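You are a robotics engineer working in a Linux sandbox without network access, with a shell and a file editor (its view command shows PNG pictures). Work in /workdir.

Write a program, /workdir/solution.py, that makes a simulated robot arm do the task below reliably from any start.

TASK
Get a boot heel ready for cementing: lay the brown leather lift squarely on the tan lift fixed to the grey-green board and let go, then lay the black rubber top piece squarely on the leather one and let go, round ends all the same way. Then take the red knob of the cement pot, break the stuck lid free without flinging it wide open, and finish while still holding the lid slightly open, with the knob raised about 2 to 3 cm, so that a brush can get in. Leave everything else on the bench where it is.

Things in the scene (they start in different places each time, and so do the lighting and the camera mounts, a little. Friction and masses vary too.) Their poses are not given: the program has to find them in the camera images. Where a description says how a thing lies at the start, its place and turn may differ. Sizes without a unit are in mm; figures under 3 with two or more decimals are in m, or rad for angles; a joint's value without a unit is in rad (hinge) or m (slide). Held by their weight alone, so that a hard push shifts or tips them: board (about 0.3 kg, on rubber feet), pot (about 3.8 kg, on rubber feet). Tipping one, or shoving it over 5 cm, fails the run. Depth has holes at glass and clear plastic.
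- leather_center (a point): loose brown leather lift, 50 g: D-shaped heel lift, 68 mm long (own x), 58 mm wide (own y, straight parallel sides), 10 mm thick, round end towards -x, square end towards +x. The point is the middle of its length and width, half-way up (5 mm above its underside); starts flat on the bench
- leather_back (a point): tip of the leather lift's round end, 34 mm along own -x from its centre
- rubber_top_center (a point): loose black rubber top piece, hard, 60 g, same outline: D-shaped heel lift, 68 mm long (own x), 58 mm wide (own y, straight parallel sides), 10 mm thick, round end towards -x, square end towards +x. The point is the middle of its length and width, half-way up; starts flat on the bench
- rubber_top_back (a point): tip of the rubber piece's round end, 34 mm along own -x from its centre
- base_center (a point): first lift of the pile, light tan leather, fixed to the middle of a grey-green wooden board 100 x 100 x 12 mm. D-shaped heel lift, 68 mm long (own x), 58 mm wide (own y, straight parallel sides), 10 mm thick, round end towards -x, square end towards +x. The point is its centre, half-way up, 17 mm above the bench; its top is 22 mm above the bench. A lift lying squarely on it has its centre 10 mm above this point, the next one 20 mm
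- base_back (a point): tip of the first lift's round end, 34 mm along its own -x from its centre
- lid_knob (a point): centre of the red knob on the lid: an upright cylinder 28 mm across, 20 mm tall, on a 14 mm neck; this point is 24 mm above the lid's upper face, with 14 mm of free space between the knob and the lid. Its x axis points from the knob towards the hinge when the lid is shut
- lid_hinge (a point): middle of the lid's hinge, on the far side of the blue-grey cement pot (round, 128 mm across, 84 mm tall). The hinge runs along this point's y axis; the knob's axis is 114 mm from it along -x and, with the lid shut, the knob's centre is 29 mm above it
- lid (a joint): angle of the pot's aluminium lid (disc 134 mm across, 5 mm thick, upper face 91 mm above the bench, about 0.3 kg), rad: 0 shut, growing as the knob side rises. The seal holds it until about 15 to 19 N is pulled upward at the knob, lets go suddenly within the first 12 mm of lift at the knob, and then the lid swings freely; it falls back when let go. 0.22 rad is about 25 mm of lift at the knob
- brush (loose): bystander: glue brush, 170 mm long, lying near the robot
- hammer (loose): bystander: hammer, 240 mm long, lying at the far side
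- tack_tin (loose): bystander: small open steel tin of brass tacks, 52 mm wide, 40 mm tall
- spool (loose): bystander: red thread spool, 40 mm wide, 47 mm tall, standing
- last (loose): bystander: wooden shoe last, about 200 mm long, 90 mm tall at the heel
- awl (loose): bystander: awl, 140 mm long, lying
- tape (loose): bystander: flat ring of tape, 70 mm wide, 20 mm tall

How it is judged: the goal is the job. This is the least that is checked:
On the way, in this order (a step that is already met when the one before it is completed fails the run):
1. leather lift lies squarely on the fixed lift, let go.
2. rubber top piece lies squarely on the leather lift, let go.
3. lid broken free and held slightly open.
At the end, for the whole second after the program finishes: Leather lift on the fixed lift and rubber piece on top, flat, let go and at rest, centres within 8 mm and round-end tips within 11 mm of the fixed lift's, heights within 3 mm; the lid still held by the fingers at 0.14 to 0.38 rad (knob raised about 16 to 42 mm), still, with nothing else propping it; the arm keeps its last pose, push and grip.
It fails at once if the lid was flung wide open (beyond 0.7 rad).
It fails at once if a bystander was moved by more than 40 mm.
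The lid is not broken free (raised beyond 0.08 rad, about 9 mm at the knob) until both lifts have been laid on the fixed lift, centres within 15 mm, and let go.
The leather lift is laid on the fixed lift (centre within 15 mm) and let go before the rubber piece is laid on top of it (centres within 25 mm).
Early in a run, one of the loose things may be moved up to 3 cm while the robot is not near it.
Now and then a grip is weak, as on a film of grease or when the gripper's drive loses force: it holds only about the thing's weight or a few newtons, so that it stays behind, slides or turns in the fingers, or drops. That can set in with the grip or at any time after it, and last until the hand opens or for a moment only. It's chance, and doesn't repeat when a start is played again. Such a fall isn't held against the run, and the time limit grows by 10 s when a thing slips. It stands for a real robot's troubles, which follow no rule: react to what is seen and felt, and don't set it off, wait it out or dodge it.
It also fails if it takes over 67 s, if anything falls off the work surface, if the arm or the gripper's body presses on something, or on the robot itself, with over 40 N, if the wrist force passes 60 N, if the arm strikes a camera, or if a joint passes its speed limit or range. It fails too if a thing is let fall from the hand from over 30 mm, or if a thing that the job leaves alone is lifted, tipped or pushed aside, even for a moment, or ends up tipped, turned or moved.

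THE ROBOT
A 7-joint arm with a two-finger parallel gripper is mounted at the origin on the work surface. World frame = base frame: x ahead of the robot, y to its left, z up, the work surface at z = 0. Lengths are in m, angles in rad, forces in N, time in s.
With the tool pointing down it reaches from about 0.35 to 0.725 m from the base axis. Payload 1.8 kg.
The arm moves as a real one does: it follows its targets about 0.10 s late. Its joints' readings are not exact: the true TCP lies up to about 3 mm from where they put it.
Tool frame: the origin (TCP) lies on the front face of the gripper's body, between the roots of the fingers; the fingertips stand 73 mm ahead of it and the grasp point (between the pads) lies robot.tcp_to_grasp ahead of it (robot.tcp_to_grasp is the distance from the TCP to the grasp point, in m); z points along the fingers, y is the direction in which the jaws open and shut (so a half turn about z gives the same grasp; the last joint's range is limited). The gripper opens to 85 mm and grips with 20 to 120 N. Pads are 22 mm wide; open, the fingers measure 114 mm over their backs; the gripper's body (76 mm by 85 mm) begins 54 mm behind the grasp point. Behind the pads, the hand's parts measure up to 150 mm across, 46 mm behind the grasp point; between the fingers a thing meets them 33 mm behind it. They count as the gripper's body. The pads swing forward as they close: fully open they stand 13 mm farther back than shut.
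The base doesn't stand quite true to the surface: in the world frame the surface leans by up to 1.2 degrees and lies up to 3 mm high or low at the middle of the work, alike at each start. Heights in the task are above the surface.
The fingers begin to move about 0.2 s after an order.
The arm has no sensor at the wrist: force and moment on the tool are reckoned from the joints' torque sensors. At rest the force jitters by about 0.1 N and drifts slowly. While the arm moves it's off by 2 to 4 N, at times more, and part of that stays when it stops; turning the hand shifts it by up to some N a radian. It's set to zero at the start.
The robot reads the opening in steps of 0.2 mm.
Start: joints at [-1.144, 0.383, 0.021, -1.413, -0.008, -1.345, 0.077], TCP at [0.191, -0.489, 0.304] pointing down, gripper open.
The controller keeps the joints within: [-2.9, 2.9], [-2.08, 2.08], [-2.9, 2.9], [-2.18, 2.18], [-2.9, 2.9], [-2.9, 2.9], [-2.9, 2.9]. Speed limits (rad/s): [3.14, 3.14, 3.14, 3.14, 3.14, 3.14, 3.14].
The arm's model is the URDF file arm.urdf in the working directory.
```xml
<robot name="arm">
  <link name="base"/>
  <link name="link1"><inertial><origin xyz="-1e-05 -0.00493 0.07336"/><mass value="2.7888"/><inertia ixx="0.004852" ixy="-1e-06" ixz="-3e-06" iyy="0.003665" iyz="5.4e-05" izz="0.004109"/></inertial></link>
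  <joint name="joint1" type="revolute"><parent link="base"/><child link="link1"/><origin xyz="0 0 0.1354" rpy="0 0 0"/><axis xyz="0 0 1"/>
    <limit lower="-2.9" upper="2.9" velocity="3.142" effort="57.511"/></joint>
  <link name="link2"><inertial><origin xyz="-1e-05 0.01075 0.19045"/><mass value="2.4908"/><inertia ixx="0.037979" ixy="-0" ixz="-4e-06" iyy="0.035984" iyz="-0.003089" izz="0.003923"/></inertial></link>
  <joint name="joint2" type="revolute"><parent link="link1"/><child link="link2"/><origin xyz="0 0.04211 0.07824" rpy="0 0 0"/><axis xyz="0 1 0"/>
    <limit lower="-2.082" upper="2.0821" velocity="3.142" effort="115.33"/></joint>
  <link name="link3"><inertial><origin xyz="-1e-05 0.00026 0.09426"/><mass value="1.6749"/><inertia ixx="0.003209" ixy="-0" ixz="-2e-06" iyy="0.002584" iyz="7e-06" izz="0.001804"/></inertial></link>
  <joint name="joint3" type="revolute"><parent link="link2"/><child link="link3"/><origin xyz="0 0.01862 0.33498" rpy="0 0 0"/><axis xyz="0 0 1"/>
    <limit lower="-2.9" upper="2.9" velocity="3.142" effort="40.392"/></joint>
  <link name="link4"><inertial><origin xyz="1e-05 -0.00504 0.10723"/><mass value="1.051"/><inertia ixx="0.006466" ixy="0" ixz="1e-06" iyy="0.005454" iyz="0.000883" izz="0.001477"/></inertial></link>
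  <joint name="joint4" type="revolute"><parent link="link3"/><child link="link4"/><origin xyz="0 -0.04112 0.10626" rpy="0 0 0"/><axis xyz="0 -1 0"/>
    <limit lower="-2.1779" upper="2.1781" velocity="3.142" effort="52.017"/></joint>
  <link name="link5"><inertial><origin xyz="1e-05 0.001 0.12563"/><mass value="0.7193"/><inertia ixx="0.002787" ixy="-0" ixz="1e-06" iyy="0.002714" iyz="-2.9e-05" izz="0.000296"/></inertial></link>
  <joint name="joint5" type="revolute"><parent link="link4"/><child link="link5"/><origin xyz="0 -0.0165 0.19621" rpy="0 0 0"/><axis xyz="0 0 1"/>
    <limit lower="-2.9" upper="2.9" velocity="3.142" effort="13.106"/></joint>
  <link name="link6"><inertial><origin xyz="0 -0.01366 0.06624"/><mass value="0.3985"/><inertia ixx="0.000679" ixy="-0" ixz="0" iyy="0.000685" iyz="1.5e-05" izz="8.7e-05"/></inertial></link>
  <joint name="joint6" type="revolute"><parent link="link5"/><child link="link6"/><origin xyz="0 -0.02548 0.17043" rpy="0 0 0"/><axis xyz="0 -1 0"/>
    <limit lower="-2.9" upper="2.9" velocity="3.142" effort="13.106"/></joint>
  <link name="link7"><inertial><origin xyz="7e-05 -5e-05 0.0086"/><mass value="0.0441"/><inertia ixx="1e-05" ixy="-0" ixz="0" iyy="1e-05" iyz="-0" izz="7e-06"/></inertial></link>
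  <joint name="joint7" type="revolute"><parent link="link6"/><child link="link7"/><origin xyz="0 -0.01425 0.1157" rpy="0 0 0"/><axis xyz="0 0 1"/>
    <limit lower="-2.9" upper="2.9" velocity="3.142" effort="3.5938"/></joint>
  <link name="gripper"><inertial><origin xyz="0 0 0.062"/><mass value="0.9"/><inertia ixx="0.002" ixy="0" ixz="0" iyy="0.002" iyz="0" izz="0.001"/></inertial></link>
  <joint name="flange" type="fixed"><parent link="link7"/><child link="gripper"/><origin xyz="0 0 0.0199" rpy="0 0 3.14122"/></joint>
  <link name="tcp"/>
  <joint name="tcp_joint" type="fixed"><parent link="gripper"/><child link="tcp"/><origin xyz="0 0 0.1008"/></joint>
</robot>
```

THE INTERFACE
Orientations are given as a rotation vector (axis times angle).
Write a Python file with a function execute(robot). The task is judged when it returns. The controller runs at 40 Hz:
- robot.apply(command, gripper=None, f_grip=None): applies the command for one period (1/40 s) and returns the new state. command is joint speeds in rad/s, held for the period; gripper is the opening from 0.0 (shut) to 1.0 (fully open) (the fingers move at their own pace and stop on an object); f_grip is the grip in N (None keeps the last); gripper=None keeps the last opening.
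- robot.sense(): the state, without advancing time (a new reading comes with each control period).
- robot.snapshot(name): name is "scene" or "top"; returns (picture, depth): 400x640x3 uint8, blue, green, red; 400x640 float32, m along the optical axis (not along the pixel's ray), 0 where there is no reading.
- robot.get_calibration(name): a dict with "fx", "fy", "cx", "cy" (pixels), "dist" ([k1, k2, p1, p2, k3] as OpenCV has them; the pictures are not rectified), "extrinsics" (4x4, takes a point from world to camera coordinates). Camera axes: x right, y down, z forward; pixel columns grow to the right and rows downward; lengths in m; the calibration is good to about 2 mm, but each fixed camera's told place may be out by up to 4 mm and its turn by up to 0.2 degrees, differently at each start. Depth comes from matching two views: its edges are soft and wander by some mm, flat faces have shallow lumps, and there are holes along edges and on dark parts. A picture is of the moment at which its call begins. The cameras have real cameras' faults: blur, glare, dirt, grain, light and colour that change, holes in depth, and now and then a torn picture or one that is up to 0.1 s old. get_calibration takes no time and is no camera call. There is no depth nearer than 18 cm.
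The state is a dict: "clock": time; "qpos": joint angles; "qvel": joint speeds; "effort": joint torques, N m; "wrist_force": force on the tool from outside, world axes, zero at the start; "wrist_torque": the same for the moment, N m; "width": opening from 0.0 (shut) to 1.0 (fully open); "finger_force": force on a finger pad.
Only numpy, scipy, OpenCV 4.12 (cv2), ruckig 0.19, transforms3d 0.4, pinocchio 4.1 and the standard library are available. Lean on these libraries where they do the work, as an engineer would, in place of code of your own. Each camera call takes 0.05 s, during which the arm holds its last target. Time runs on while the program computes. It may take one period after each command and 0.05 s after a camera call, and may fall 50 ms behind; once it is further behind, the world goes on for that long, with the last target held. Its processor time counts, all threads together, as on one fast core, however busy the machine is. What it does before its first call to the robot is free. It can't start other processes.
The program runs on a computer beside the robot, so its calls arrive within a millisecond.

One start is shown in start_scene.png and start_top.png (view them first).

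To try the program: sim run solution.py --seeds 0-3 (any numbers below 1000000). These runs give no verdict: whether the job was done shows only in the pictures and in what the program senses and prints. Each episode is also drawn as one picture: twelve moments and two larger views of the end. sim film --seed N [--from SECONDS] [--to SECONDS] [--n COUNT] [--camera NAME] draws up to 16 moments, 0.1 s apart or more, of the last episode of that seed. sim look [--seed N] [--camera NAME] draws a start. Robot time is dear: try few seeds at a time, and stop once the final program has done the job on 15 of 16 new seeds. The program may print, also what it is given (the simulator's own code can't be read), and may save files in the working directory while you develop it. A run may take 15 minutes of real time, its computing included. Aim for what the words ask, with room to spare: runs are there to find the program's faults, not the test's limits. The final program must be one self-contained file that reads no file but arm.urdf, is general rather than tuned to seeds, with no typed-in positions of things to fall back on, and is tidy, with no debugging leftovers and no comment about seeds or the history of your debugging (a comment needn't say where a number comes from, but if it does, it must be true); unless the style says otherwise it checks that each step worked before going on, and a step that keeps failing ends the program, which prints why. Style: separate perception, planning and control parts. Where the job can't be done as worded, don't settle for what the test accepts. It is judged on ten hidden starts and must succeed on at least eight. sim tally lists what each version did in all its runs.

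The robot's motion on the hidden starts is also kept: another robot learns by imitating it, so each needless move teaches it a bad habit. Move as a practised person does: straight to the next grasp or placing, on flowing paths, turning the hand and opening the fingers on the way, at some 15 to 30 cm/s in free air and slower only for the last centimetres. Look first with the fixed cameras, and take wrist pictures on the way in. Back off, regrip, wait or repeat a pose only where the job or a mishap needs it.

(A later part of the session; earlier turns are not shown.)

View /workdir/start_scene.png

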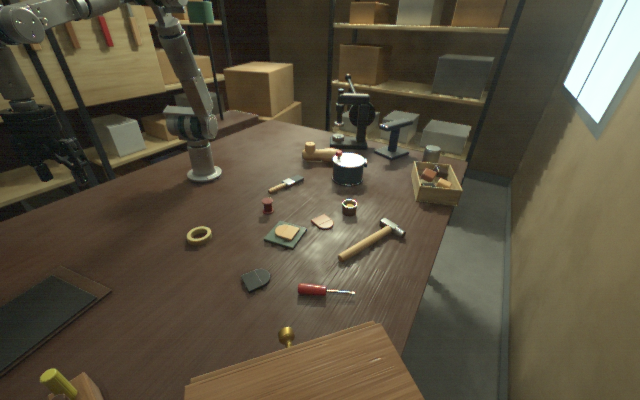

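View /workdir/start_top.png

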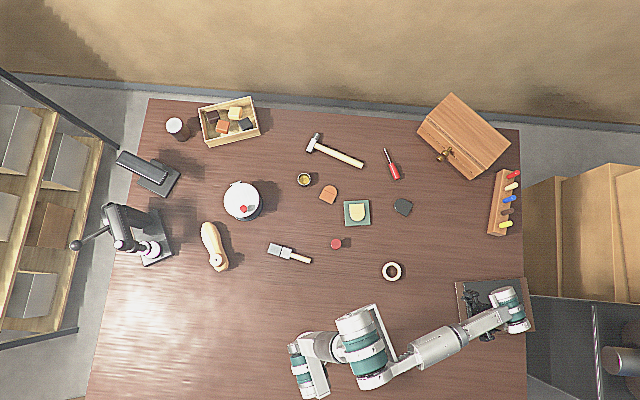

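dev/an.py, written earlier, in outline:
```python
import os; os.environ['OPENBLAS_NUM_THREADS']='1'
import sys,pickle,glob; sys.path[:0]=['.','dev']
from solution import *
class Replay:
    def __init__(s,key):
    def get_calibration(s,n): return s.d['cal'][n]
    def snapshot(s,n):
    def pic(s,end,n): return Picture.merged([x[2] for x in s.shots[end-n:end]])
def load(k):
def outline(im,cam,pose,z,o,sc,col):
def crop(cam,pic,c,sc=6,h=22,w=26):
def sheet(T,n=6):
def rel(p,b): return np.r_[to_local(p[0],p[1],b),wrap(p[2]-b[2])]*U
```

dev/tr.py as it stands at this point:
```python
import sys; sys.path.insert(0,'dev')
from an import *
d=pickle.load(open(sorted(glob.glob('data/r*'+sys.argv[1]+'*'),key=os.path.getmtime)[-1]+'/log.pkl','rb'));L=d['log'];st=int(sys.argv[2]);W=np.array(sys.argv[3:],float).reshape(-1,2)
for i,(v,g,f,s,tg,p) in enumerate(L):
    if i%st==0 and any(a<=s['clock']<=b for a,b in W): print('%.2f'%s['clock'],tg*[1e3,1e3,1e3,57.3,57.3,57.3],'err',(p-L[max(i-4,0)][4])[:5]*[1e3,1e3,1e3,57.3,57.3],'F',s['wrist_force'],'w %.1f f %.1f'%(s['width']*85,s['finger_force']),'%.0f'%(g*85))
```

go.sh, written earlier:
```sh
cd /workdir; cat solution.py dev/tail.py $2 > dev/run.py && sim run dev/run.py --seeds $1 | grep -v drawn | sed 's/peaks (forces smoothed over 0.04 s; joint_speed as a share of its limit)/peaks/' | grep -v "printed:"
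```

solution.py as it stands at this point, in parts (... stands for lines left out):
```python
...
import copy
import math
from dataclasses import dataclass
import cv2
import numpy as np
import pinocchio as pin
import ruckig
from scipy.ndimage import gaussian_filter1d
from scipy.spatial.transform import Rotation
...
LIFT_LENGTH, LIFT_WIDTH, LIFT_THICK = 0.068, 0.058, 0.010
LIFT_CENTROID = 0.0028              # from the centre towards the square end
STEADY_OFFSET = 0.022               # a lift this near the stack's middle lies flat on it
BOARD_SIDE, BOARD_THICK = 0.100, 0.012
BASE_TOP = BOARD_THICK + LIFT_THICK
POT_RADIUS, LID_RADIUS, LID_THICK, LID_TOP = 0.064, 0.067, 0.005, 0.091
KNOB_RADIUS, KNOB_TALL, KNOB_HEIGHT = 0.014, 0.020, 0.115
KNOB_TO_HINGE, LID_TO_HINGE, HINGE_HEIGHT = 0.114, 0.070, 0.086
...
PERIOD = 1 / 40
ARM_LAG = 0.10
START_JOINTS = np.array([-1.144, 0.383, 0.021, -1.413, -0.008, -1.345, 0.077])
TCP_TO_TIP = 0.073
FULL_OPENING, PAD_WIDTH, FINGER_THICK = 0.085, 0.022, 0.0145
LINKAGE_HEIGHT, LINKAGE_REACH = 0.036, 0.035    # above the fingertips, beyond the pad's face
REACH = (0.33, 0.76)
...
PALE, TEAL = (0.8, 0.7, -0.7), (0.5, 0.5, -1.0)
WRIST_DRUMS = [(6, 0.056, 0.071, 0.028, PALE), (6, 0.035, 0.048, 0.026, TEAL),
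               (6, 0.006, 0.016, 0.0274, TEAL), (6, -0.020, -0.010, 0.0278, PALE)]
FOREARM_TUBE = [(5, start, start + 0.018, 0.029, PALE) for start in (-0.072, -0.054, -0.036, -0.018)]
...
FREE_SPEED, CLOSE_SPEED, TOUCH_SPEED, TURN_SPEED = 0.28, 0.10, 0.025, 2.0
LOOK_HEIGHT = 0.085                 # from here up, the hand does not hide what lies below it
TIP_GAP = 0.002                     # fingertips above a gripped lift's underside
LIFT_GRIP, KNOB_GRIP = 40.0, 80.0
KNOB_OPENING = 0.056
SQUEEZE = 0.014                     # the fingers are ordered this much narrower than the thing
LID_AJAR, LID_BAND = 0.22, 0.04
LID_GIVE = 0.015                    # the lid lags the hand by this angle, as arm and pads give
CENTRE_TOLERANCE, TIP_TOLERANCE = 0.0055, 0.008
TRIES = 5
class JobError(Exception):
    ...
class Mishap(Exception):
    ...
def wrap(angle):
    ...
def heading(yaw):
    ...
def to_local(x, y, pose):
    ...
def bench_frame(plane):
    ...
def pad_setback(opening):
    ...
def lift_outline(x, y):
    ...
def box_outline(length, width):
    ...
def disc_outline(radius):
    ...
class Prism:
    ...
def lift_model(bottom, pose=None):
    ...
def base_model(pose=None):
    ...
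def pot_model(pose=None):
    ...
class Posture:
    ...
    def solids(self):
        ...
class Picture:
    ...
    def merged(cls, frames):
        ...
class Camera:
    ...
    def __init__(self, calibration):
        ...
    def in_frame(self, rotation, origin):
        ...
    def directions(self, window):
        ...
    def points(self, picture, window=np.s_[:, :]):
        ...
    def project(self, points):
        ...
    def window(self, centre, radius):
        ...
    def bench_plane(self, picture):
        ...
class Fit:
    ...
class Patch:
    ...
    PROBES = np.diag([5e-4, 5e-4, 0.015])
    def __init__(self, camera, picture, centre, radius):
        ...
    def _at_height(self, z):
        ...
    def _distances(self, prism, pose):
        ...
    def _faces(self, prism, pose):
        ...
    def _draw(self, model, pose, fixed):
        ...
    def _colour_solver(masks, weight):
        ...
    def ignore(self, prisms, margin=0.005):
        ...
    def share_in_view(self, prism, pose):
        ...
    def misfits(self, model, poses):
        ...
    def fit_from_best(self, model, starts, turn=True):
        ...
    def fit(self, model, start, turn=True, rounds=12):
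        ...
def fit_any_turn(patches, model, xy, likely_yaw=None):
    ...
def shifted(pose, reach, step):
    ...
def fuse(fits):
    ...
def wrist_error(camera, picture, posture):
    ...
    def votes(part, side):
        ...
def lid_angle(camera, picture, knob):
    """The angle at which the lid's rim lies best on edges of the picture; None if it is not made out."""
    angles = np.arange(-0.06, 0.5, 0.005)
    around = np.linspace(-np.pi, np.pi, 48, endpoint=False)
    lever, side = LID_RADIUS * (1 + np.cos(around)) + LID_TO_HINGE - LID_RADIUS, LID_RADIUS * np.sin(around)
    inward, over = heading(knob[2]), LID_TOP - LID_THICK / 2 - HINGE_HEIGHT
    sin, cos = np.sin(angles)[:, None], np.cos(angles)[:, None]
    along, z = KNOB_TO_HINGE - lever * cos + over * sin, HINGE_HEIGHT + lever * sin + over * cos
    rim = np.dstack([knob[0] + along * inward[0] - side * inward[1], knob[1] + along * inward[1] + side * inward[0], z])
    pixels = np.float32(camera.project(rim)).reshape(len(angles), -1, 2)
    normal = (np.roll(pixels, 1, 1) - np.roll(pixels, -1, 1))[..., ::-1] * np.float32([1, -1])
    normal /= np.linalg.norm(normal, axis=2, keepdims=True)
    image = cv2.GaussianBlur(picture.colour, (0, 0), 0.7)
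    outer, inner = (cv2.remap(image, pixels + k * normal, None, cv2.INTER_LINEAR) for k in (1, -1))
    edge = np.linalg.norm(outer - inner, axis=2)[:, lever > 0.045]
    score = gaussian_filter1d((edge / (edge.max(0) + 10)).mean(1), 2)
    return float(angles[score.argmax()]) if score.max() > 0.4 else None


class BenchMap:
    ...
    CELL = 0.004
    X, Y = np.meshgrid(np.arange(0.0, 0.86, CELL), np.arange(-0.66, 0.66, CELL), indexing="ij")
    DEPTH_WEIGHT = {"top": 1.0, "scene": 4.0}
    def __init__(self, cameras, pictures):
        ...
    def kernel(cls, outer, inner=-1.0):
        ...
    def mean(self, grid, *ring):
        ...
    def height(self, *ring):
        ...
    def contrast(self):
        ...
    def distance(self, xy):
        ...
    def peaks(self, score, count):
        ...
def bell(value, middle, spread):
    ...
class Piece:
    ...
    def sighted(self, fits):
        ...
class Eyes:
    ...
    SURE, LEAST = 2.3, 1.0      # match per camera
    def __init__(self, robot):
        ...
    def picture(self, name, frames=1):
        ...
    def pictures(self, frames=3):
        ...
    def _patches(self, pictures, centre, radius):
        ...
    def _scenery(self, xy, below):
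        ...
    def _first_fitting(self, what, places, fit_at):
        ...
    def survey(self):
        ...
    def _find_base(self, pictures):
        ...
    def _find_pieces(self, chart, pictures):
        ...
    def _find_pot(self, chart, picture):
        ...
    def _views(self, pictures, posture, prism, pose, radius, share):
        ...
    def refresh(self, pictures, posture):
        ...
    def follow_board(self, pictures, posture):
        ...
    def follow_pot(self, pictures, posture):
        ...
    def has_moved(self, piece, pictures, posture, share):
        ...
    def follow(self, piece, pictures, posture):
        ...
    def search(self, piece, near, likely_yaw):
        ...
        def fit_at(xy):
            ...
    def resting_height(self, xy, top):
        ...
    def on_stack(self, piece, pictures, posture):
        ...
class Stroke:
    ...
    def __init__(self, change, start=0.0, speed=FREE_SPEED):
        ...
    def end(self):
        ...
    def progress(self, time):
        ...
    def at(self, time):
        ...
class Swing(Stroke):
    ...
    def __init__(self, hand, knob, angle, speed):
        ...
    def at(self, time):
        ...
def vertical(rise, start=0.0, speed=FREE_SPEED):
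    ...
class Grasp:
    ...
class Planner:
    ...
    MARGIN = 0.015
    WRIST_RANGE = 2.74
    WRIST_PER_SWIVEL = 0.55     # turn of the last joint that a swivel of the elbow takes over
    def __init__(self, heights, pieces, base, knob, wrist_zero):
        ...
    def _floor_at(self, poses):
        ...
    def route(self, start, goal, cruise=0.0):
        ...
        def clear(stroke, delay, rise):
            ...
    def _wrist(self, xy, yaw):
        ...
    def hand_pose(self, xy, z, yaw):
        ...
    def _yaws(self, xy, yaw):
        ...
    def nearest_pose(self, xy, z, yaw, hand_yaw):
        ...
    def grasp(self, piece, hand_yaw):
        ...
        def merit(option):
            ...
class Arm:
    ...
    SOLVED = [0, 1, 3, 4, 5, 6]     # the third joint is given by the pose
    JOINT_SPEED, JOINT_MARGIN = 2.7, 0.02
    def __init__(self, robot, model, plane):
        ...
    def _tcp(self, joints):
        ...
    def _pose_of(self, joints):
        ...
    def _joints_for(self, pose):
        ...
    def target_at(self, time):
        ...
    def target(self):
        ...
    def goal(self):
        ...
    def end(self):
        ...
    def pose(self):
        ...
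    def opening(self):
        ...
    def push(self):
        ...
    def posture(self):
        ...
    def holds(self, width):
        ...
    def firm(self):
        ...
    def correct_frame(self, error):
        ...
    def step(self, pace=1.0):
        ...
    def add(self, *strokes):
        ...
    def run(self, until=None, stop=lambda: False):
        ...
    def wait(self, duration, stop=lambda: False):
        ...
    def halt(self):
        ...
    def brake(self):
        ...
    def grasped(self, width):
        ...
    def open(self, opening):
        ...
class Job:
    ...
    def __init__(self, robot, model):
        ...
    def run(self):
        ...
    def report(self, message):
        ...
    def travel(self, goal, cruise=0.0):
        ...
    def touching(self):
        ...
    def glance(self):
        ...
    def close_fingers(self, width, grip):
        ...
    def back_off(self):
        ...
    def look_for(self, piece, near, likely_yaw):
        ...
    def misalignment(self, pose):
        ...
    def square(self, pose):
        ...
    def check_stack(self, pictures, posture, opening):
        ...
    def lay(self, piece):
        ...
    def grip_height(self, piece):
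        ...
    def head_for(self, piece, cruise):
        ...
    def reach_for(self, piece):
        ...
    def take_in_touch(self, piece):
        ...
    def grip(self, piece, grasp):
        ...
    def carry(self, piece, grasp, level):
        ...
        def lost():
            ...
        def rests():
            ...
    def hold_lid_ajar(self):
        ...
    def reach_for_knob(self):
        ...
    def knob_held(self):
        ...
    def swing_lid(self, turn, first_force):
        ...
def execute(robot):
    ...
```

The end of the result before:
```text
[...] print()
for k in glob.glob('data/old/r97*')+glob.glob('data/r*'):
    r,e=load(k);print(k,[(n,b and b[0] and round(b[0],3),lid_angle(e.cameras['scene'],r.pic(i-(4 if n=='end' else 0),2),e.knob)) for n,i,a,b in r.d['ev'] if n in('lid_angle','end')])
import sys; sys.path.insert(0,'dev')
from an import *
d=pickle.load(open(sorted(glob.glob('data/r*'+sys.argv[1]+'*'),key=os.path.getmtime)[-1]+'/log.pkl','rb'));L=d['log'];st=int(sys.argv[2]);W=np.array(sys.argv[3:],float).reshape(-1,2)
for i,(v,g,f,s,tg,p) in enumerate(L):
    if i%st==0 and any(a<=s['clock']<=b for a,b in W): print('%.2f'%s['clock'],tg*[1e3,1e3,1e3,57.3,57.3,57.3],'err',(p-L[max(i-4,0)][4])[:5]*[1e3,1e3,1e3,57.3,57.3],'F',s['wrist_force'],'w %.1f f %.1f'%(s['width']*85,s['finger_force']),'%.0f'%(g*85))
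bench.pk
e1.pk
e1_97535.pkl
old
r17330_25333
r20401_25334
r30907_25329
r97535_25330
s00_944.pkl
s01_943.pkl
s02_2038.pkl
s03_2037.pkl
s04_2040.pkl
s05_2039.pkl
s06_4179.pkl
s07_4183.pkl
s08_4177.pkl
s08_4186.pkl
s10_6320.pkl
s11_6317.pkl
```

```bash
cd /workdir && cat -n solution.py | sed -n '288,316p;796,915p;1194,1260p'
```

```text
   288	    def misfits(self, model, poses):
   289	        pixels, fixed, misfits = self.image[self.used], {}, []
   290	        for pose in poses:
   291	            masks = self._draw(model, pose, fixed)
   292	            residual = pixels - masks @ (self._colour_solver(masks, 1.0) @ pixels)
   293	            misfits.append(np.linalg.slogdet(residual.T @ residual / max(len(pixels), 1) + 0.5 * np.eye(3))[1])
   294	        return np.array(misfits)
   295	
   296	    def fit_from_best(self, model, starts, turn=True):
   297	        return self.fit(model, starts[np.argmin(self.misfits(model, starts))], turn)
   298	
   299	    def fit(self, model, start, turn=True, rounds=12):
   300	        """Robust Gauss-Newton fit of the pose; the yaw is kept unless turn is set."""
   301	        pixels, fixed, pose = self.image[self.used], {}, np.array(start, float)
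   302	        if len(pixels) < 60:
   303	            return Fit(pose, np.eye(3), 0.0, np.zeros(3))
   304	        probes, weight = self.PROBES[:3 if turn else 2], np.ones(len(pixels))
   305	        for _ in range(rounds):
   306	            masks = self._draw(model, pose, fixed)
   307	            solver = self._colour_solver(masks, weight)
   308	            colours = solver @ pixels
   309	            residual = pixels - masks @ colours
   310	            noise = (residual.T * weight) @ residual / weight.sum() + 0.5 * np.eye(3)
   311	            whiten = np.linalg.cholesky(np.linalg.inv(noise))
   312	            residual = residual @ whiten
   313	            slopes = [(self._draw(model, pose + probe, fixed) - masks) @ colours @ whiten for probe in probes]
   314	            slopes = np.array([slope - masks @ (solver @ slope) for slope in slopes])
   315	            weighted = slopes * weight[:, None]
   316	            hessian = np.einsum("inc,jnc->ij", weighted, slopes) + 1e-3 * np.eye(len(probes))
   796	    def nearest_pose(self, xy, z, yaw, hand_yaw):
   797	        _, yaw = min((abs(y - hand_yaw) + cost, y) for y, cost in self._yaws(xy, yaw))
   798	        return self.hand_pose(xy, z, yaw)
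   799	
   800	    def grasp(self, piece, hand_yaw):
   801	        """The grasp across the straight sides with the least turning and the most room for the fingers."""
   802	        _, yaw, lay = min((abs(yaw - hand_yaw) + 1.2 * abs(lay - yaw) + cost + lay_cost, yaw, lay)
   803	                          for yaw, cost in self._yaws(piece.pose, piece.pose[2])
   804	                          for lay, lay_cost in self._yaws(self.base, self.base[2])
   805	                          if math.cos(yaw - piece.pose[2]) * math.cos(lay - self.base[2]) > 0)
   806	        x, y = to_local(BenchMap.X, BenchMap.Y, piece.pose)
   807	        near = (np.hypot(x, y) < 0.11) & (self.heights > piece.bottom + 0.008)
   808	        x, y, tall = x[near], y[near], self.heights[near] > piece.bottom + LINKAGE_HEIGHT
   809	
   810	        def merit(option):
   811	            offset, opening = option
   812	            to_fingers = box_outline(PAD_WIDTH, opening + 2 * FINGER_THICK)(x - offset, y)
   813	            to_linkage = box_outline(0.030, opening + 2 * LINKAGE_REACH)(x - offset, y)[tall]
   814	            outside = min(to_fingers.min(initial=1.0), to_linkage.min(initial=1.0))
   815	            return min(outside, (opening - LIFT_WIDTH) / 2) - 0.3 * (offset - 0.005)
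   816	
   817	        offset, opening = max(((offset, opening) for offset in (0.005, 0.011, 0.017)
   818	                               for opening in (0.080, 0.076, 0.072)), key=merit)
   819	        return Grasp(piece.pose[:2] + offset * heading(piece.pose[2]), yaw, lay, opening)
   820	
   821	
   822	# =========================================================================== control
   823	
   824	class Arm:
   825	    """Plays strokes on the robot, works the gripper and reports what is felt."""
   826	    SOLVED = [0, 1, 3, 4, 5, 6]     # the third joint is given by the pose
   827	    JOINT_SPEED, JOINT_MARGIN = 2.7, 0.02
   828	
   829	    def __init__(self, robot, model, plane):
   830	        self.robot, self.model, self.data, self.tcp = robot, model, model.createData(), model.getFrameId("tcp")
   831	        self.rotation, self.origin = bench_frame(plane)
   832	        self.state = robot.sense()
   833	        # Speeds add to the controller's target, from which friction keeps the readings a little apart.
   834	        at_start = np.abs(self.state["qpos"] - START_JOINTS).max() < 0.015
   835	        self.joints = np.array(START_JOINTS if at_start else self.state["qpos"])
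   836	        self.time, self.strokes, self.anchor = 0.0, [], np.zeros(6)
   837	        self.anchor = self._pose_of(self.joints)
   838	        self.wrist_zero = self.joints[6] - self.joints[0] + self.anchor[3]
   839	        self.order, self.grip = FULL_OPENING, LIFT_GRIP
   840	        self.forces = [self.state["wrist_force"][2]]
   841	
   842	    def _tcp(self, joints):
   843	        pin.framesForwardKinematics(self.model, self.data, joints)
   844	        return self.data.oMf[self.tcp]
   845	
   846	    def _pose_of(self, joints):
   847	        tcp, near = self._tcp(joints), self.target[3]
   848	        tip = self.rotation.T @ (tcp.translation + TCP_TO_TIP * tcp.rotation[:, 2] - self.origin)
   849	        x, y, z = self.rotation.T @ tcp.rotation[:, 0]
   850	        return np.r_[tip, near + wrap(math.atan2(y, x) - near), -math.asin(z), joints[2]]
   851	
   852	    def _joints_for(self, pose):
   853	        rotation = self.rotation @ pin.rpy.rpyToMatrix(np.pi, pose[4], pose[3])
   854	        position = self.rotation @ pose[:3] + self.origin - TCP_TO_TIP * rotation[:, 2]
   855	        joints = self.joints.copy()
   856	        joints[2] = pose[5]
   857	        for _ in range(3):
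   858	            jacobian = pin.computeFrameJacobian(self.model, self.data, joints, self.tcp, pin.LOCAL_WORLD_ALIGNED)
   859	            jacobian, tcp = jacobian[:, self.SOLVED], self._tcp(joints)
   860	            error = np.r_[position - tcp.translation, pin.log3(rotation @ tcp.rotation.T)]
   861	            joints[self.SOLVED] += np.linalg.solve(jacobian.T @ jacobian + 1e-4 * np.eye(6), jacobian.T @ error)
   862	        return np.clip(joints, self.model.lowerPositionLimit + self.JOINT_MARGIN,
   863	                       self.model.upperPositionLimit - self.JOINT_MARGIN)
   864	
   865	    def target_at(self, time):
   866	        return self.anchor + sum(stroke.at(time) for stroke in self.strokes)
   867	
   868	    @property
   869	    def target(self):
   870	        return self.target_at(self.time)
   871	
   872	    @property
   873	    def goal(self):
   874	        return self.target_at(math.inf)
   875	
   876	    @property
   877	    def end(self):
   878	        return max((stroke.end for stroke in self.strokes), default=self.time)
   879	
   880	    @property
   881	    def pose(self):
   882	        return self._pose_of(self.state["qpos"])
   883	
   884	    @property
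   885	    def opening(self):
   886	        return self.state["width"] * FULL_OPENING
   887	
   888	    @property
   889	    def push(self):
   890	        """Recent rise of the upward force on the hand, which is free of the sensor's drift."""
   891	        return np.mean(self.forces[-2:]) - np.median(self.forces[-16:])
   892	
   893	    def posture(self):
   894	        self.state = self.robot.sense()
   895	        hand, frames = self.pose, {number: self.data.oMi[number] for number in range(2, 7)}
   896	        return Posture(hand, self.opening, {
   897	            number: (self.rotation.T @ (frame.translation - self.origin),
   898	                     self.rotation.T @ frame.rotation[:, 2 if number % 2 else 1]) for number, frame in frames.items()})
   899	
   900	    def holds(self, width):
   901	        return abs(self.opening - width) < 0.007
   902	
   903	    def firm(self):
   904	        return self.state["finger_force"] > 0.5 * self.grip
   905	
   906	    def correct_frame(self, error):
   907	        """Take in that the hand is really this much further (x, y, z) than was reckoned."""
   908	        self.origin = self.origin - self.rotation @ error
   909	        self.anchor[:3] += error
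   910	
   911	    def step(self, pace=1.0):
   912	        self.time += pace * PERIOD
   913	        speeds = (self._joints_for(self.target) - self.joints) / PERIOD
   914	        speeds /= max(1.0, np.abs(speeds).max() / self.JOINT_SPEED)
   915	        self.joints += speeds * PERIOD
  1194	
  1195	    def reach_for_knob(self):
  1196	        arm, knob = self.arm, self.eyes.knob
  1197	        grasp = self.planner.nearest_pose(knob, LID_TOP + 0.007, knob[2], arm.goal[3])
  1198	        if np.linalg.norm((grasp - arm.goal)[:2]) < 0.02:
  1199	            arm.add(Stroke(grasp - arm.goal, speed=CLOSE_SPEED))
  1200	        else:
  1201	            up, _, _ = self.travel(grasp)
  1202	            arm.run(up.end)
  1203	        arm.order = KNOB_OPENING
  1204	        if arm.run(stop=self.touching):
  1205	            self.back_off()
  1206	            raise JobError("the fingers met something on the way to the knob")
  1207	
  1208	    def knob_held(self):
  1209	        return self.arm.holds(2 * KNOB_RADIUS) and self.arm.firm()
  1210	
  1211	    def swing_lid(self, turn, first_force):
  1212	        """Swing the gripped knob and return the lid's angle: as seen, or else as the seal's snap vouches for."""
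  1213	        arm = self.arm
  1214	        arm.add(Swing(arm.goal, self.eyes.knob, turn, 0.035))
  1215	        arm.run(arm.end + 2 * ARM_LAG, lambda: not self.knob_held())
  1216	        arm.brake()
  1217	        angle = lid_angle(self.eyes.cameras["scene"], self.eyes.picture("scene", 2), self.eyes.knob)
  1218	        arm.step()
  1219	        if angle is None:
  1220	            snapped = arm.forces[-1] - min(arm.forces[first_force:]) > 7.0
  1221	            angle = abs(arm.pose[4]) if snapped and arm.holds(2 * KNOB_RADIUS) else 0.0
  1222	        return angle
  1223	
  1224	
  1225	def execute(robot):
  1226	    cv2.setNumThreads(1)
  1227	    model = pin.buildModelFromUrdf("arm.urdf")
  1228	    try:
  1229	        Job(robot, model).run()
  1230	    except JobError as error:
  1231	        print(f"Stopped: {error}.")
```

```bash
cd /workdir && python3 - <<'E'
s=open('solution.py').read()
s=s.replace("lever, side = LID_RADIUS * (1 + np.cos(around)) + LID_TO_HINGE - LID_RADIUS, LID_RADIUS * np.sin(around)","lever, side = LID_TO_HINGE + LID_RADIUS * np.cos(around), LID_RADIUS * np.sin(around)")
open('solution.py','w').write(s)
E
mkdir -p data/old2; mv data/r* data/old2/; sh dev/go.sh 0-3; python3 dev/an.py 4
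```

```text
seed 0: ran (26.13 s, 0.86 s of it while the program computed)
  peaks: {'wrist_N': 15.64, 'joint_speed': 0.75}
       board moved [ 9.4 13.3 -0.3]
     10.0 s  leather lift laid: centre 16.1 mm and tip 16.5 mm off
     10.4 s  leather lift: it lies askew
     16.8 s  leather lift laid: centre 0.9 mm and tip 1.0 mm off
     22.1 s  rubber top piece laid: centre 4.4 mm and tip 4.4 mm off
     23.5 s  lid held ajar at 0.18 rad
    saved r30907_18173
seed 1: ran (17.53 s, 0.53 s of it while the program computed)
  peaks: {'wrist_N': 12.55, 'joint_speed': 0.74}
      8.6 s  leather lift laid: centre 2.8 mm and tip 2.9 mm off
     13.4 s  rubber top piece laid: centre 4.9 mm and tip 5.3 mm off
     14.8 s  lid held ajar at 0.25 rad
    saved r97535_18178
seed 2: ran (18.52 s, 0.92 s of it while the program computed)
  peaks: {'wrist_N': 13.28, 'joint_speed': 0.49}
      9.1 s  leather lift laid: centre 2.0 mm and tip 1.8 mm off
     14.5 s  rubber top piece laid: centre 5.1 mm and tip 5.2 mm off
     15.9 s  lid held ajar at 0.24 rad
    saved r17330_18174
seed 3: ran (18.17 s, 0.57 s of it while the program computed)
  peaks: {'wrist_N': 17.15, 'joint_speed': 0.57}
      8.8 s  leather lift laid: centre 4.9 mm and tip 4.9 mm off
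     14.1 s  rubber top piece laid: centre 4.4 mm and tip 4.4 mm off
     15.5 s  lid held ajar at 0.22 rad
    saved r20401_18175
4 run
data/r97535_18178 base [697.   -8.4  18.2] L [ 568.7 -130.1   -0.5] R [522.1  85.3 291.4]
     4.3 wrist [ 574.1 -130.2   -4.3   -0.7] [-2.   1.3]
     8.6 wrist [524.1  81.1  -1.8 -68.5] [ 1.8 -1.7]
     8.6 on_stack leather lift [-2.8  0.4 -0.6]
    13.4 on_stack rubber top piece [ 3.1  3.9 -0.7]
    14.7 lid_angle 0.24999999999999983 pitch 0.23
data/r20401_18175 base [668.9 -42.9   3.5] L [ 518.9 -293.7  224.5] R [474.6  79.3 117.8]
     3.7 wrist [ 514.6 -295.1   -4.3 -135.1] [-1.7 -1. ]
     8.7 wrist [472.5  83.9  -1.8 118. ] [0.8 1.3]
     8.7 on_stack leather lift [ 4.9 -0.3 -0.2]
    14.0 on_stack rubber top piece [ 4.4  0.5 -0.1]
    15.4 lid_angle 0.22499999999999987 pitch 0.24
data/r17330_18174 base [489.  -27.1 343.2] L [ 558.  -162.2    8.4] R [ 354.9 -245.2  154.6]
     4.7 wrist [ 563.1 -160.4   -4.3    8.2] [-0.5  0.5]
     4.7 follow top,scene True [  3.1 -27.1   0. ]
     9.0 wrist [ 359.2 -217.3   -2.1  -25.3] [0.8 0.5]
     9.0 on_stack leather lift [0.4 2.  0.3]
    14.4 on_stack rubber top piece [5.1 0.1 1.3]
    15.8 lid_angle 0.24499999999999983 pitch -0.23
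data/r30907_18173 base [ 590.3 -220.3  340.6] L [564.  -91.3 115.1] R [431.7  10.8 235.4]
     5.0 wrist [562.1 -87.4  -4.2 114.9] [ 1.5 -1.5]
     9.9 wrist [ 429.     6.6   -1.9 -124.5] [0.3 1. ]
     9.9 on_stack leather lift [ -2.  -16.    0.7]
    12.8 wrist [ 597.3 -222.8   19.9  -18.9] [-0.2 -1. ]
    16.7 wrist [ 429.1    6.3   -1.8 -124.6] [0.3 1. ]
    16.7 on_stack leather lift [ 0.2  0.9 -0.1]
    22.0 on_stack rubber top piece [ 4.4 -0.4 -0.3]
    23.4 lid_angle 0.1849999999999999 pitch 0.24
```

View /workdir/dev/a.png

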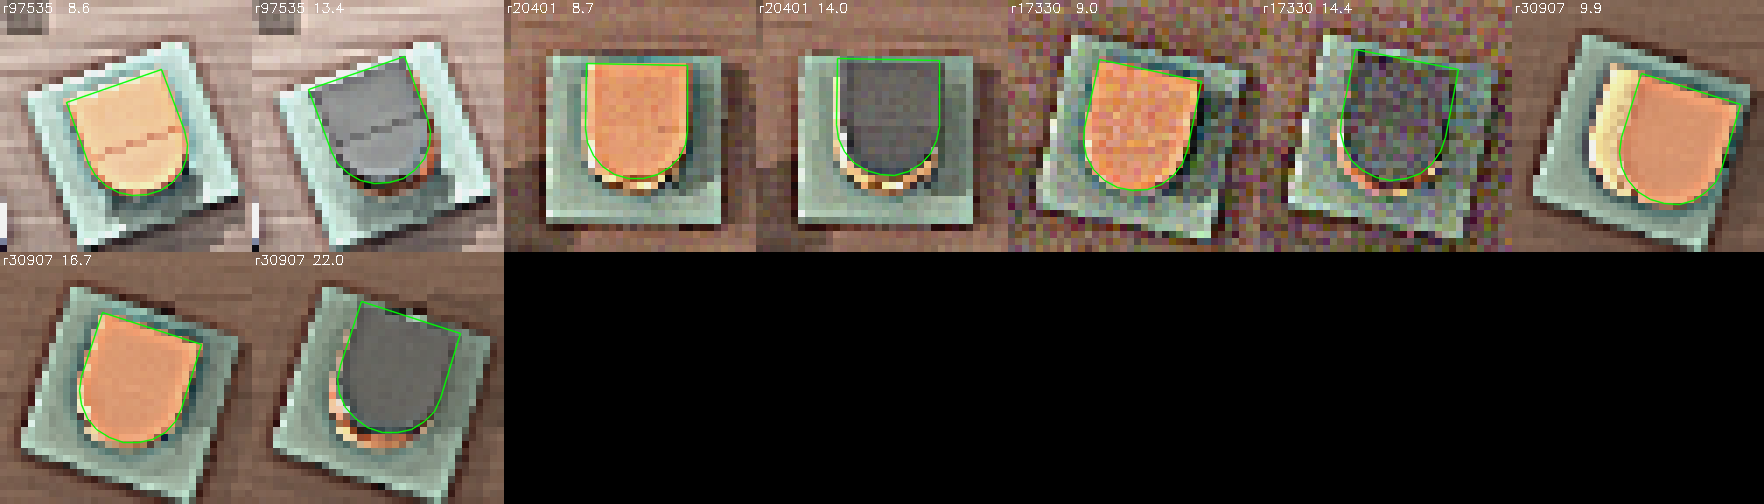

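```bash
cd /workdir && cat > dev/cal.py <<'E'
import sys; sys.path.insert(0,'dev')
from an import *
import solution
model=pin.buildModelFromUrdf('arm.urdf')
class R0:
    def __init__(s,st): s.st=st
    def sense(s): return s.st
def glances(r):
    n=[x[0] for x in r.shots];out=[]
    for i in range(6,len(n)-10):
        if n[i:i+4]==['top']*3+['scene'] and r.shots[i][1]['clock']>2: out.append(i)
    return out
if __name__=='__main__':
  for k in (latest(int(sys.argv[1])) if len(sys.argv[1])<3 else sys.argv[1:]):
    r,e=load(k);print(k,'base',e.base*U)
    for i in glances(r):
        st=r.shots[i+3][1];arm=Arm(R0(st),model,e.plane);po=arm.posture()
        lg=min(r.d['log'],key=lambda l:abs(l[3]['clock']-st['clock']))
        dz=lg[5][2]-arm._pose_of(lg[3]['qpos'])[2];arm.correct_frame(np.array([0,0,dz]));po=arm.posture()
        w=wrist_error(e.cameras['top'],r.pic(i+3,3),po);a=math.atan2(po.hand[1],po.hand[0])
        print('  %5.1f'%st['clock'],po.hand[:4]*[1e3,1e3,1e3,57.3],'dz %.1f'%(dz*1e3),'w',None if w is None else (w*1000,np.array(to_local(*w,(0,0,a)))*1000))
E
python3 dev/cal.py 4
```

```text
data/r97535_18178 base [697.   -8.4  18.2]
    4.3 [ 574.1 -130.2   -4.3   -0.7] dz 3.0 w (array([-2. ,  1.3]), array([-2.2,  0.8]))
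    6.4 [702.1  -8.9  18.4  18.1] dz 4.1 w (array([-3.2, -0.2]), array([-3.2, -0.3]))
    8.6 [526.3  79.8  -1.3 -68.5] dz 3.3 w (array([-0.5, -0.5]), array([-0.6, -0.4]))
   10.9 [705.   -4.8  31.6  18.4] dz 4.2 w (array([-3.2,  0.3]), array([-3.3,  0.2]))
   13.4 [496.2 302.4  98.7 -15.6] dz 3.2 w (array([-0.5, -2. ]), array([-1.5, -1.4]))
data/r20401_18175 base [668.9 -42.9   3.5]
    3.7 [ 514.6 -295.1   -4.6 -135.1] dz -0.9 w (array([-1.7, -1. ]), array([-1. , -1.7]))
    6.4 [676.6 -42.1  19.1   3.5] dz 0.3 w (array([-1., -1.]), array([-0.9, -1.1]))
    8.7 [474.4  85.2  -1.2 118. ] dz -0.4 w (array([-1.2,  0.3]), array([-1.2,  0.5]))
   11.2 [675.9 -42.1  31.    3.6] dz 0.4 w (array([-1.2, -1. ]), array([-1.2, -1.1]))
   14.0 [460.2 366.4  98.5  14.4] dz -0.5 w (array([-0.7,  0. ]), array([-0.6,  0.5]))
data/r17330_18174 base [489.  -27.1 343.2]
    4.7 [ 563.1 -160.4   -4.5    8.2] dz 4.1 w (array([-0.5,  0.5]), array([-0.6,  0.3]))
    6.8 [494.  -29.6  18.4 -16.7] dz 4.9 w (array([ 0. , -0.5]), array([ 0. , -0.5]))
    9.0 [ 359.8 -217.9   -1.8  -25.3] dz 4.5 w (array([0. , 1.3]), array([-0.6,  1.1]))
   12.4 [491.9 -28.6  31.9 163. ] dz 5.4 w (array([ 0.3, -1.5]), array([ 0.3, -1.5]))
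   14.4 [ 440.9  196.2   98.3 -161.8] dz 4.5 w (array([ 1.8, -2.5]), array([ 0.6, -3. ]))
data/r30907_18173 base [ 590.3 -220.3  340.6]
    5.0 [562.1 -87.4  -4.2 114.9] dz 4.7 w (array([ 1.5, -1.5]), array([ 1.7, -1.3]))
    7.6 [ 590.7 -219.7   19.2  -19.4] dz 5.5 w (array([ 1. , -1.7]), array([ 1.5, -1.3]))
    9.9 [ 427.7    8.    -1.5 -124.6] dz 4.9 w (array([ 1.8, -0.5]), array([ 1.7, -0.5]))
   12.8 [ 595.6 -222.2   20.1  -18.9] dz 4.8 w (array([ 1.8, -1.5]), array([ 2.2, -0.8]))
   14.4 [ 603.2 -207.1   21.1  -19.8] dz 5.6 w (array([ 1. , -2.2]), array([ 1.7, -1.8]))
   16.7 [ 427.7    7.9   -1.4 -124.6] dz 5.0 w (array([ 1.8, -0.5]), array([ 1.7, -0.5]))
   19.4 [ 601.5 -207.1   32.3  -19.6] dz 5.9 w (array([ 1. , -2.2]), array([ 1.7, -1.8]))
   22.0 [416.9 154.2  98.5   5.9] dz 4.9 w (array([ 2. , -0.5]), array([ 1.7, -1.2]))
```

```bash
cd /workdir && cat > dev/cal2.py <<'E'
import sys; sys.path.insert(0,'dev')
from cal import *
rows=[]
for k in sorted(glob.glob('data/r*'),key=os.path.getmtime):
    if os.path.exists(k+'/rows.pk'): rows+=pickle.load(open(k+'/rows.pk','rb'));continue
    r,e=load(k);G=[];R=[]
    for i in glances(r):
        st=r.shots[i+3][1];arm=Arm(R0(st),model,e.plane)
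        lg=min(r.d['log'],key=lambda l:abs(l[3]['clock']-st['clock']))
        dz=lg[5][2]-arm._pose_of(lg[3]['qpos'])[2];arm.correct_frame(np.array([0,0,dz]));po=arm.posture()
        G.append((i+4,po.hand,wrist_error(e.cameras['top'],r.pic(i+3,3),po),lg[1]))
    poses={p.name:p.pose.copy() for p in e.pieces}
    for name,i,a,res in r.d['ev']:
        if name in('follow','search'): poses[res[1][0]['name']]=res[1][0]['pose']
        if name=='on_stack' and res[0] is not None:
            p=a[0][0];j=[g[0] for g in G].index(i) if i in [g[0] for g in G] else None
            if j and j>=2 and G[j-1][1][2]>.012 and G[j-2][2] is not None and G[j-1][2] is not None and np.linalg.norm(G[j-2][1][:2]-poses[p['name']][:2])<.025:
                R.append((k[5:11],p['name'][:3],poses[p['name']],G[j-2],G[j-1],res[0],DRUM_R if 0 else 0))
            poses[p['name']]=res[0]
    pickle.dump(R,open(k+'/rows.pk','wb'));rows+=R
A=[];B=[]
for k,n,p,g0,g1,m,_ in rows:
    def res(x):
        def true(g):
            a=math.atan2(g[1][1],g[1][0]);return g[1][:2]+g[2]+x[0]*heading(a)+x[1]*heading(a+np.pi/2)
        yaw=p[2]+g1[1][3]-g0[1][3];off=heading(p[2])@(p[:2]-true(g0))+x[2]*(n=='rub')+x[3]
        pred=true(g1)+off*heading(yaw)
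        return np.array(to_local(*m[:2],(*pred,yaw)))*1000
    r0=res(np.zeros(4));J=np.array([r0-res(np.eye(4)[i]*1e-3) for i in range(4)]).T;A.append(J);B.append(r0)
A=np.array(A);B=np.array(B)
for cols in([],[0],[0,1],[0,1,2],[0,1,2,3]):
    a=A.reshape(-1,4)[:,cols];x=np.linalg.lstsq(a,B.ravel(),rcond=None)[0] if cols else np.zeros(0);rr=(B.ravel()-a@x).reshape(-1,2);print(cols,x,'rms',np.sqrt((rr**2).mean(0)))
    if cols==[0,1]: keep=rr
for row,b,a,q in zip(rows,B,A,keep): print(row[0],row[1],b,a[0,:2],'->',q)
E
python3 dev/cal2.py
```

```text
[] [] rms [3.8 1.7]
[0] [3.] rms [1.1 1.8]
[0, 1] [3.  1.3] rms [0.9 0.9]
[0, 1, 2] [2.4 1.2 1.4] rms [0.7 0.9]
[0, 1, 2, 3] [2.3 1.2 1.4 0.1] rms [0.7 0.9]
r97535 lea [-0.9  1.7] [-0.   0.1] -> [-1.   1.4]
r97535 rub [4.4 1.7] [0.7 1.3] -> [0.5 1.4]
r20401 lea [4.3 0.3] [1.3 1.1] -> [-0.8 -0.7]
r20401 rub [4.9 1.1] [ 1.3 -0.8] -> [2.1 0.1]
r17330 lea [-0.5  3.4] [ 0.1 -0.6] -> [0.2 1.4]
r17330 rub [5.9 2.1] [ 2.  -0.1] -> [0.2 0.1]
r30907 lea [2.9 0.3] [ 1.6 -0.8] -> [-0.6 -1. ]
r30907 lea [0.7 1.5] [ 0. -0.] -> [0.7 0.2]
r30907 rub [5.1 0.8] [1.6 0.8] -> [-0.7 -0.6]
```

```bash
cd /workdir && cat > dev/t16.py <<'E'
import sys; sys.path.insert(0,'dev')
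from cal import *
T=[]
for k in latest(int(sys.argv[1])):
    r,e=load(k);c=e.cameras['scene'];g=glances(r)[-1];n=len(r.shots)
    i=[i for nm,i,a,b in r.d['ev'] if nm=='lid_angle']
    if not i: continue
    i=i[-1];sv=Picture.merged([x[2] for x in r.shots[:12] if x[0]=='scene'][:3])
    print(k,'survey',*['%.3f'%(lid_angle(c,p,e.knob) or -1) for p in(sv,r.pic(g+4,1),r.pic(i,2),r.pic(n-4,3))],'ff',r.d['log'][-1][3]['finger_force'],'w',r.d['log'][-1][3]['width']*85)
    for p in(r.pic(g+4,1),r.pic(n-4,3)): T.append(crop(c,p,(*e.lid[:2],.1),4,45,55)[0])
sheet(T,4)
E
python3 dev/t16.py 4; python3 dev/tr.py 30907 3 21.5 24
```

View /workdir/dev/a.png

```text
data/r97535_18178 survey 0.005 -0.000 0.250 0.255 ff 80.12789011001587 w 25.49004683840749
data/r20401_18175 survey 0.020 0.015 0.225 0.235 ff 80.22710680961609 w 25.686124121779862
data/r17330_18174 survey 0.015 0.015 0.245 0.250 ff 80.0306510925293 w 25.49004683840749
data/r30907_18173 survey 0.015 0.010 0.185 0.235 ff 80.18628716468811 w 25.49004683840749
21.55 [418.5 154.6 108.9   6.    0.    0. ] err [-0.4  0.7  4.6  0.  -0.1] F [-3.9 -1.1 -0.5] w 56.1 f 0.0 56
21.62 [418.5 154.6 101.1   6.    0.    0. ] err [-0.2 -0.1  5.1  0.  -0.1] F [-4.9 -2.1 -1.6] w 56.1 f 0.0 56
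21.70 [418.5 154.6  98.3   6.    0.    0. ] err [-0.5 -0.7  4.5 -0.1 -0. ] F [-5.3 -1.9 -0.6] w 56.1 f 0.0 56
21.77 [418.5 154.6  98.    6.    0.    0. ] err [-0.4 -1.1  2.9 -0.2  0. ] F [-3.8 -0.  -0.6] w 56.1 f 0.0 56
21.85 [418.5 154.6  98.    6.    0.    0. ] err [ 0.2 -1.8  1.5 -0.2 -0. ] F [-4.1 -1.   0.4] w 56.1 f 0.0 14
22.21 [418.5 154.6  98.    6.    0.    0. ] err [ 0.  -0.8  0.2  0.   0. ] F [-5.  -0.3  1.6] w 25.5 f 78.4 14
22.28 [418.5 154.6  98.1   6.    0.1   0. ] err [ 0.  -0.8  0.4 -0.   0. ] F [-5.7 -0.5  2.3] w 25.7 f 78.5 14
22.36 [418.7 154.6  99.9   6.    1.    0. ] err [ 0.  -0.8  0.4 -0.  -0. ] F [-5.3 -0.2  6.1] w 25.7 f 78.7 14
22.43 [419.  154.7 102.5   6.    2.3   0. ] err [-0.2 -0.8 -0.7 -0.  -0.2] F [-3.2 -0.8 -2. ] w 25.5 f 78.6 14
22.51 [419.4 154.7 105.1   6.    3.6   0. ] err [-0.7 -0.8 -2.6 -0.  -0.4] F [-2.9 -1.5 -5.1] w 25.5 f 78.7 14
22.58 [419.9 154.8 107.7   6.    4.9   0. ] err [-1.  -0.9 -3.8 -0.  -0.4] F [ -3.2  -3.1 -10.5] w 25.5 f 79.0 14
22.66 [420.4 154.8 110.3   6.    6.2   0. ] err [-1.5 -0.9 -5.  -0.  -0.3] F [ -2.9  -3.4 -13.8] w 25.5 f 79.2 14
22.73 [421.  154.9 112.9   6.    7.6   0. ] err [-1.7 -1.  -5.3 -0.  -0.3] F [-3.2 -2.2 -3.1] w 25.5 f 80.4 14
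22.81 [421.7 154.9 115.4   6.    8.9   0. ] err [-1.1 -0.9 -3.4 -0.1 -0.4] F [-4.5 -0.2 -0.9] w 25.5 f 80.4 14
22.88 [422.4 155.  118.    6.   10.2   0. ] err [-1.1 -0.9 -3.4 -0.1 -0.4] F [-4.5 -0.9 -1.1] w 25.5 f 80.3 14
22.96 [423.1 155.1 120.5   6.   11.5   0. ] err [-1.2 -0.9 -3.3 -0.1 -0.4] F [-4.5 -4.1 -1.4] w 25.5 f 80.4 14
23.03 [423.9 155.2 123.    6.   12.8   0. ] err [-1.2 -0.9 -3.4 -0.1 -0.4] F [-5.6 -4.7 -1.4] w 25.5 f 80.4 14
23.11 [424.4 155.2 124.2   6.   13.4   0. ] err [-1.3 -0.9 -3.4 -0.1 -0.4] F [-5.9 -3.9 -0.5] w 25.5 f 80.4 14
23.18 [424.4 155.2 124.2   6.   13.5   0. ] err [-1.4 -0.9 -3.5 -0.1 -0.3] F [-6.8 -1.7 -2.5] w 25.5 f 80.4 14
23.26 [424.4 155.2 124.2   6.   13.5   0. ] err [-1.1 -0.9 -2.6 -0.1 -0.1] F [-6.6 -1.3 -1.1] w 25.5 f 80.3 14
23.33 [424.4 155.2 124.2   6.   13.5   0. ] err [-0.7 -0.9 -1.8 -0.1  0. ] F [-5.2 -1.8 -2.3] w 25.5 f 80.3 14
23.51 [424.4 155.2 124.2   6.   13.5   0. ] err [-0.4 -0.8 -1.1 -0.   0. ] F [-5.3 -1.8 -2.6] w 25.5 f 80.2 14
23.58 [424.4 155.2 124.2   6.   13.5   0. ] err [-0.3 -0.8 -0.9 -0.   0. ] F [-4.7 -2.6 -3.1] w 25.5 f 80.2 14
23.66 [424.4 155.2 124.2   6.   13.5   0. ] err [-0.2 -0.8 -0.8 -0.   0. ] F [-5.1 -3.2 -3.1] w 25.5 f 80.2 14
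23.73 [424.4 155.2 124.2   6.   13.5   0. ] err [-0.2 -0.8 -0.7 -0.   0. ] F [-5.3 -3.5 -3.1] w 25.5 f 80.2 14
23.81 [424.4 155.2 124.2   6.   13.5   0. ] err [-0.2 -0.8 -0.7 -0.   0.1] F [-5.3 -3.2 -3.2] w 25.5 f 80.2 14
23.88 [424.4 155.2 124.2   6.   13.5   0. ] err [-0.1 -0.8 -0.6 -0.   0.1] F [-5.2 -3.5 -3.5] w 25.5 f 80.2 14
23.96 [424.4 155.2 124.2   6.   13.5   0. ] err [-0.1 -0.8 -0.6 -0.   0.1] F [-5.1 -3.2 -3.7] w 25.5 f 80.2 14
```

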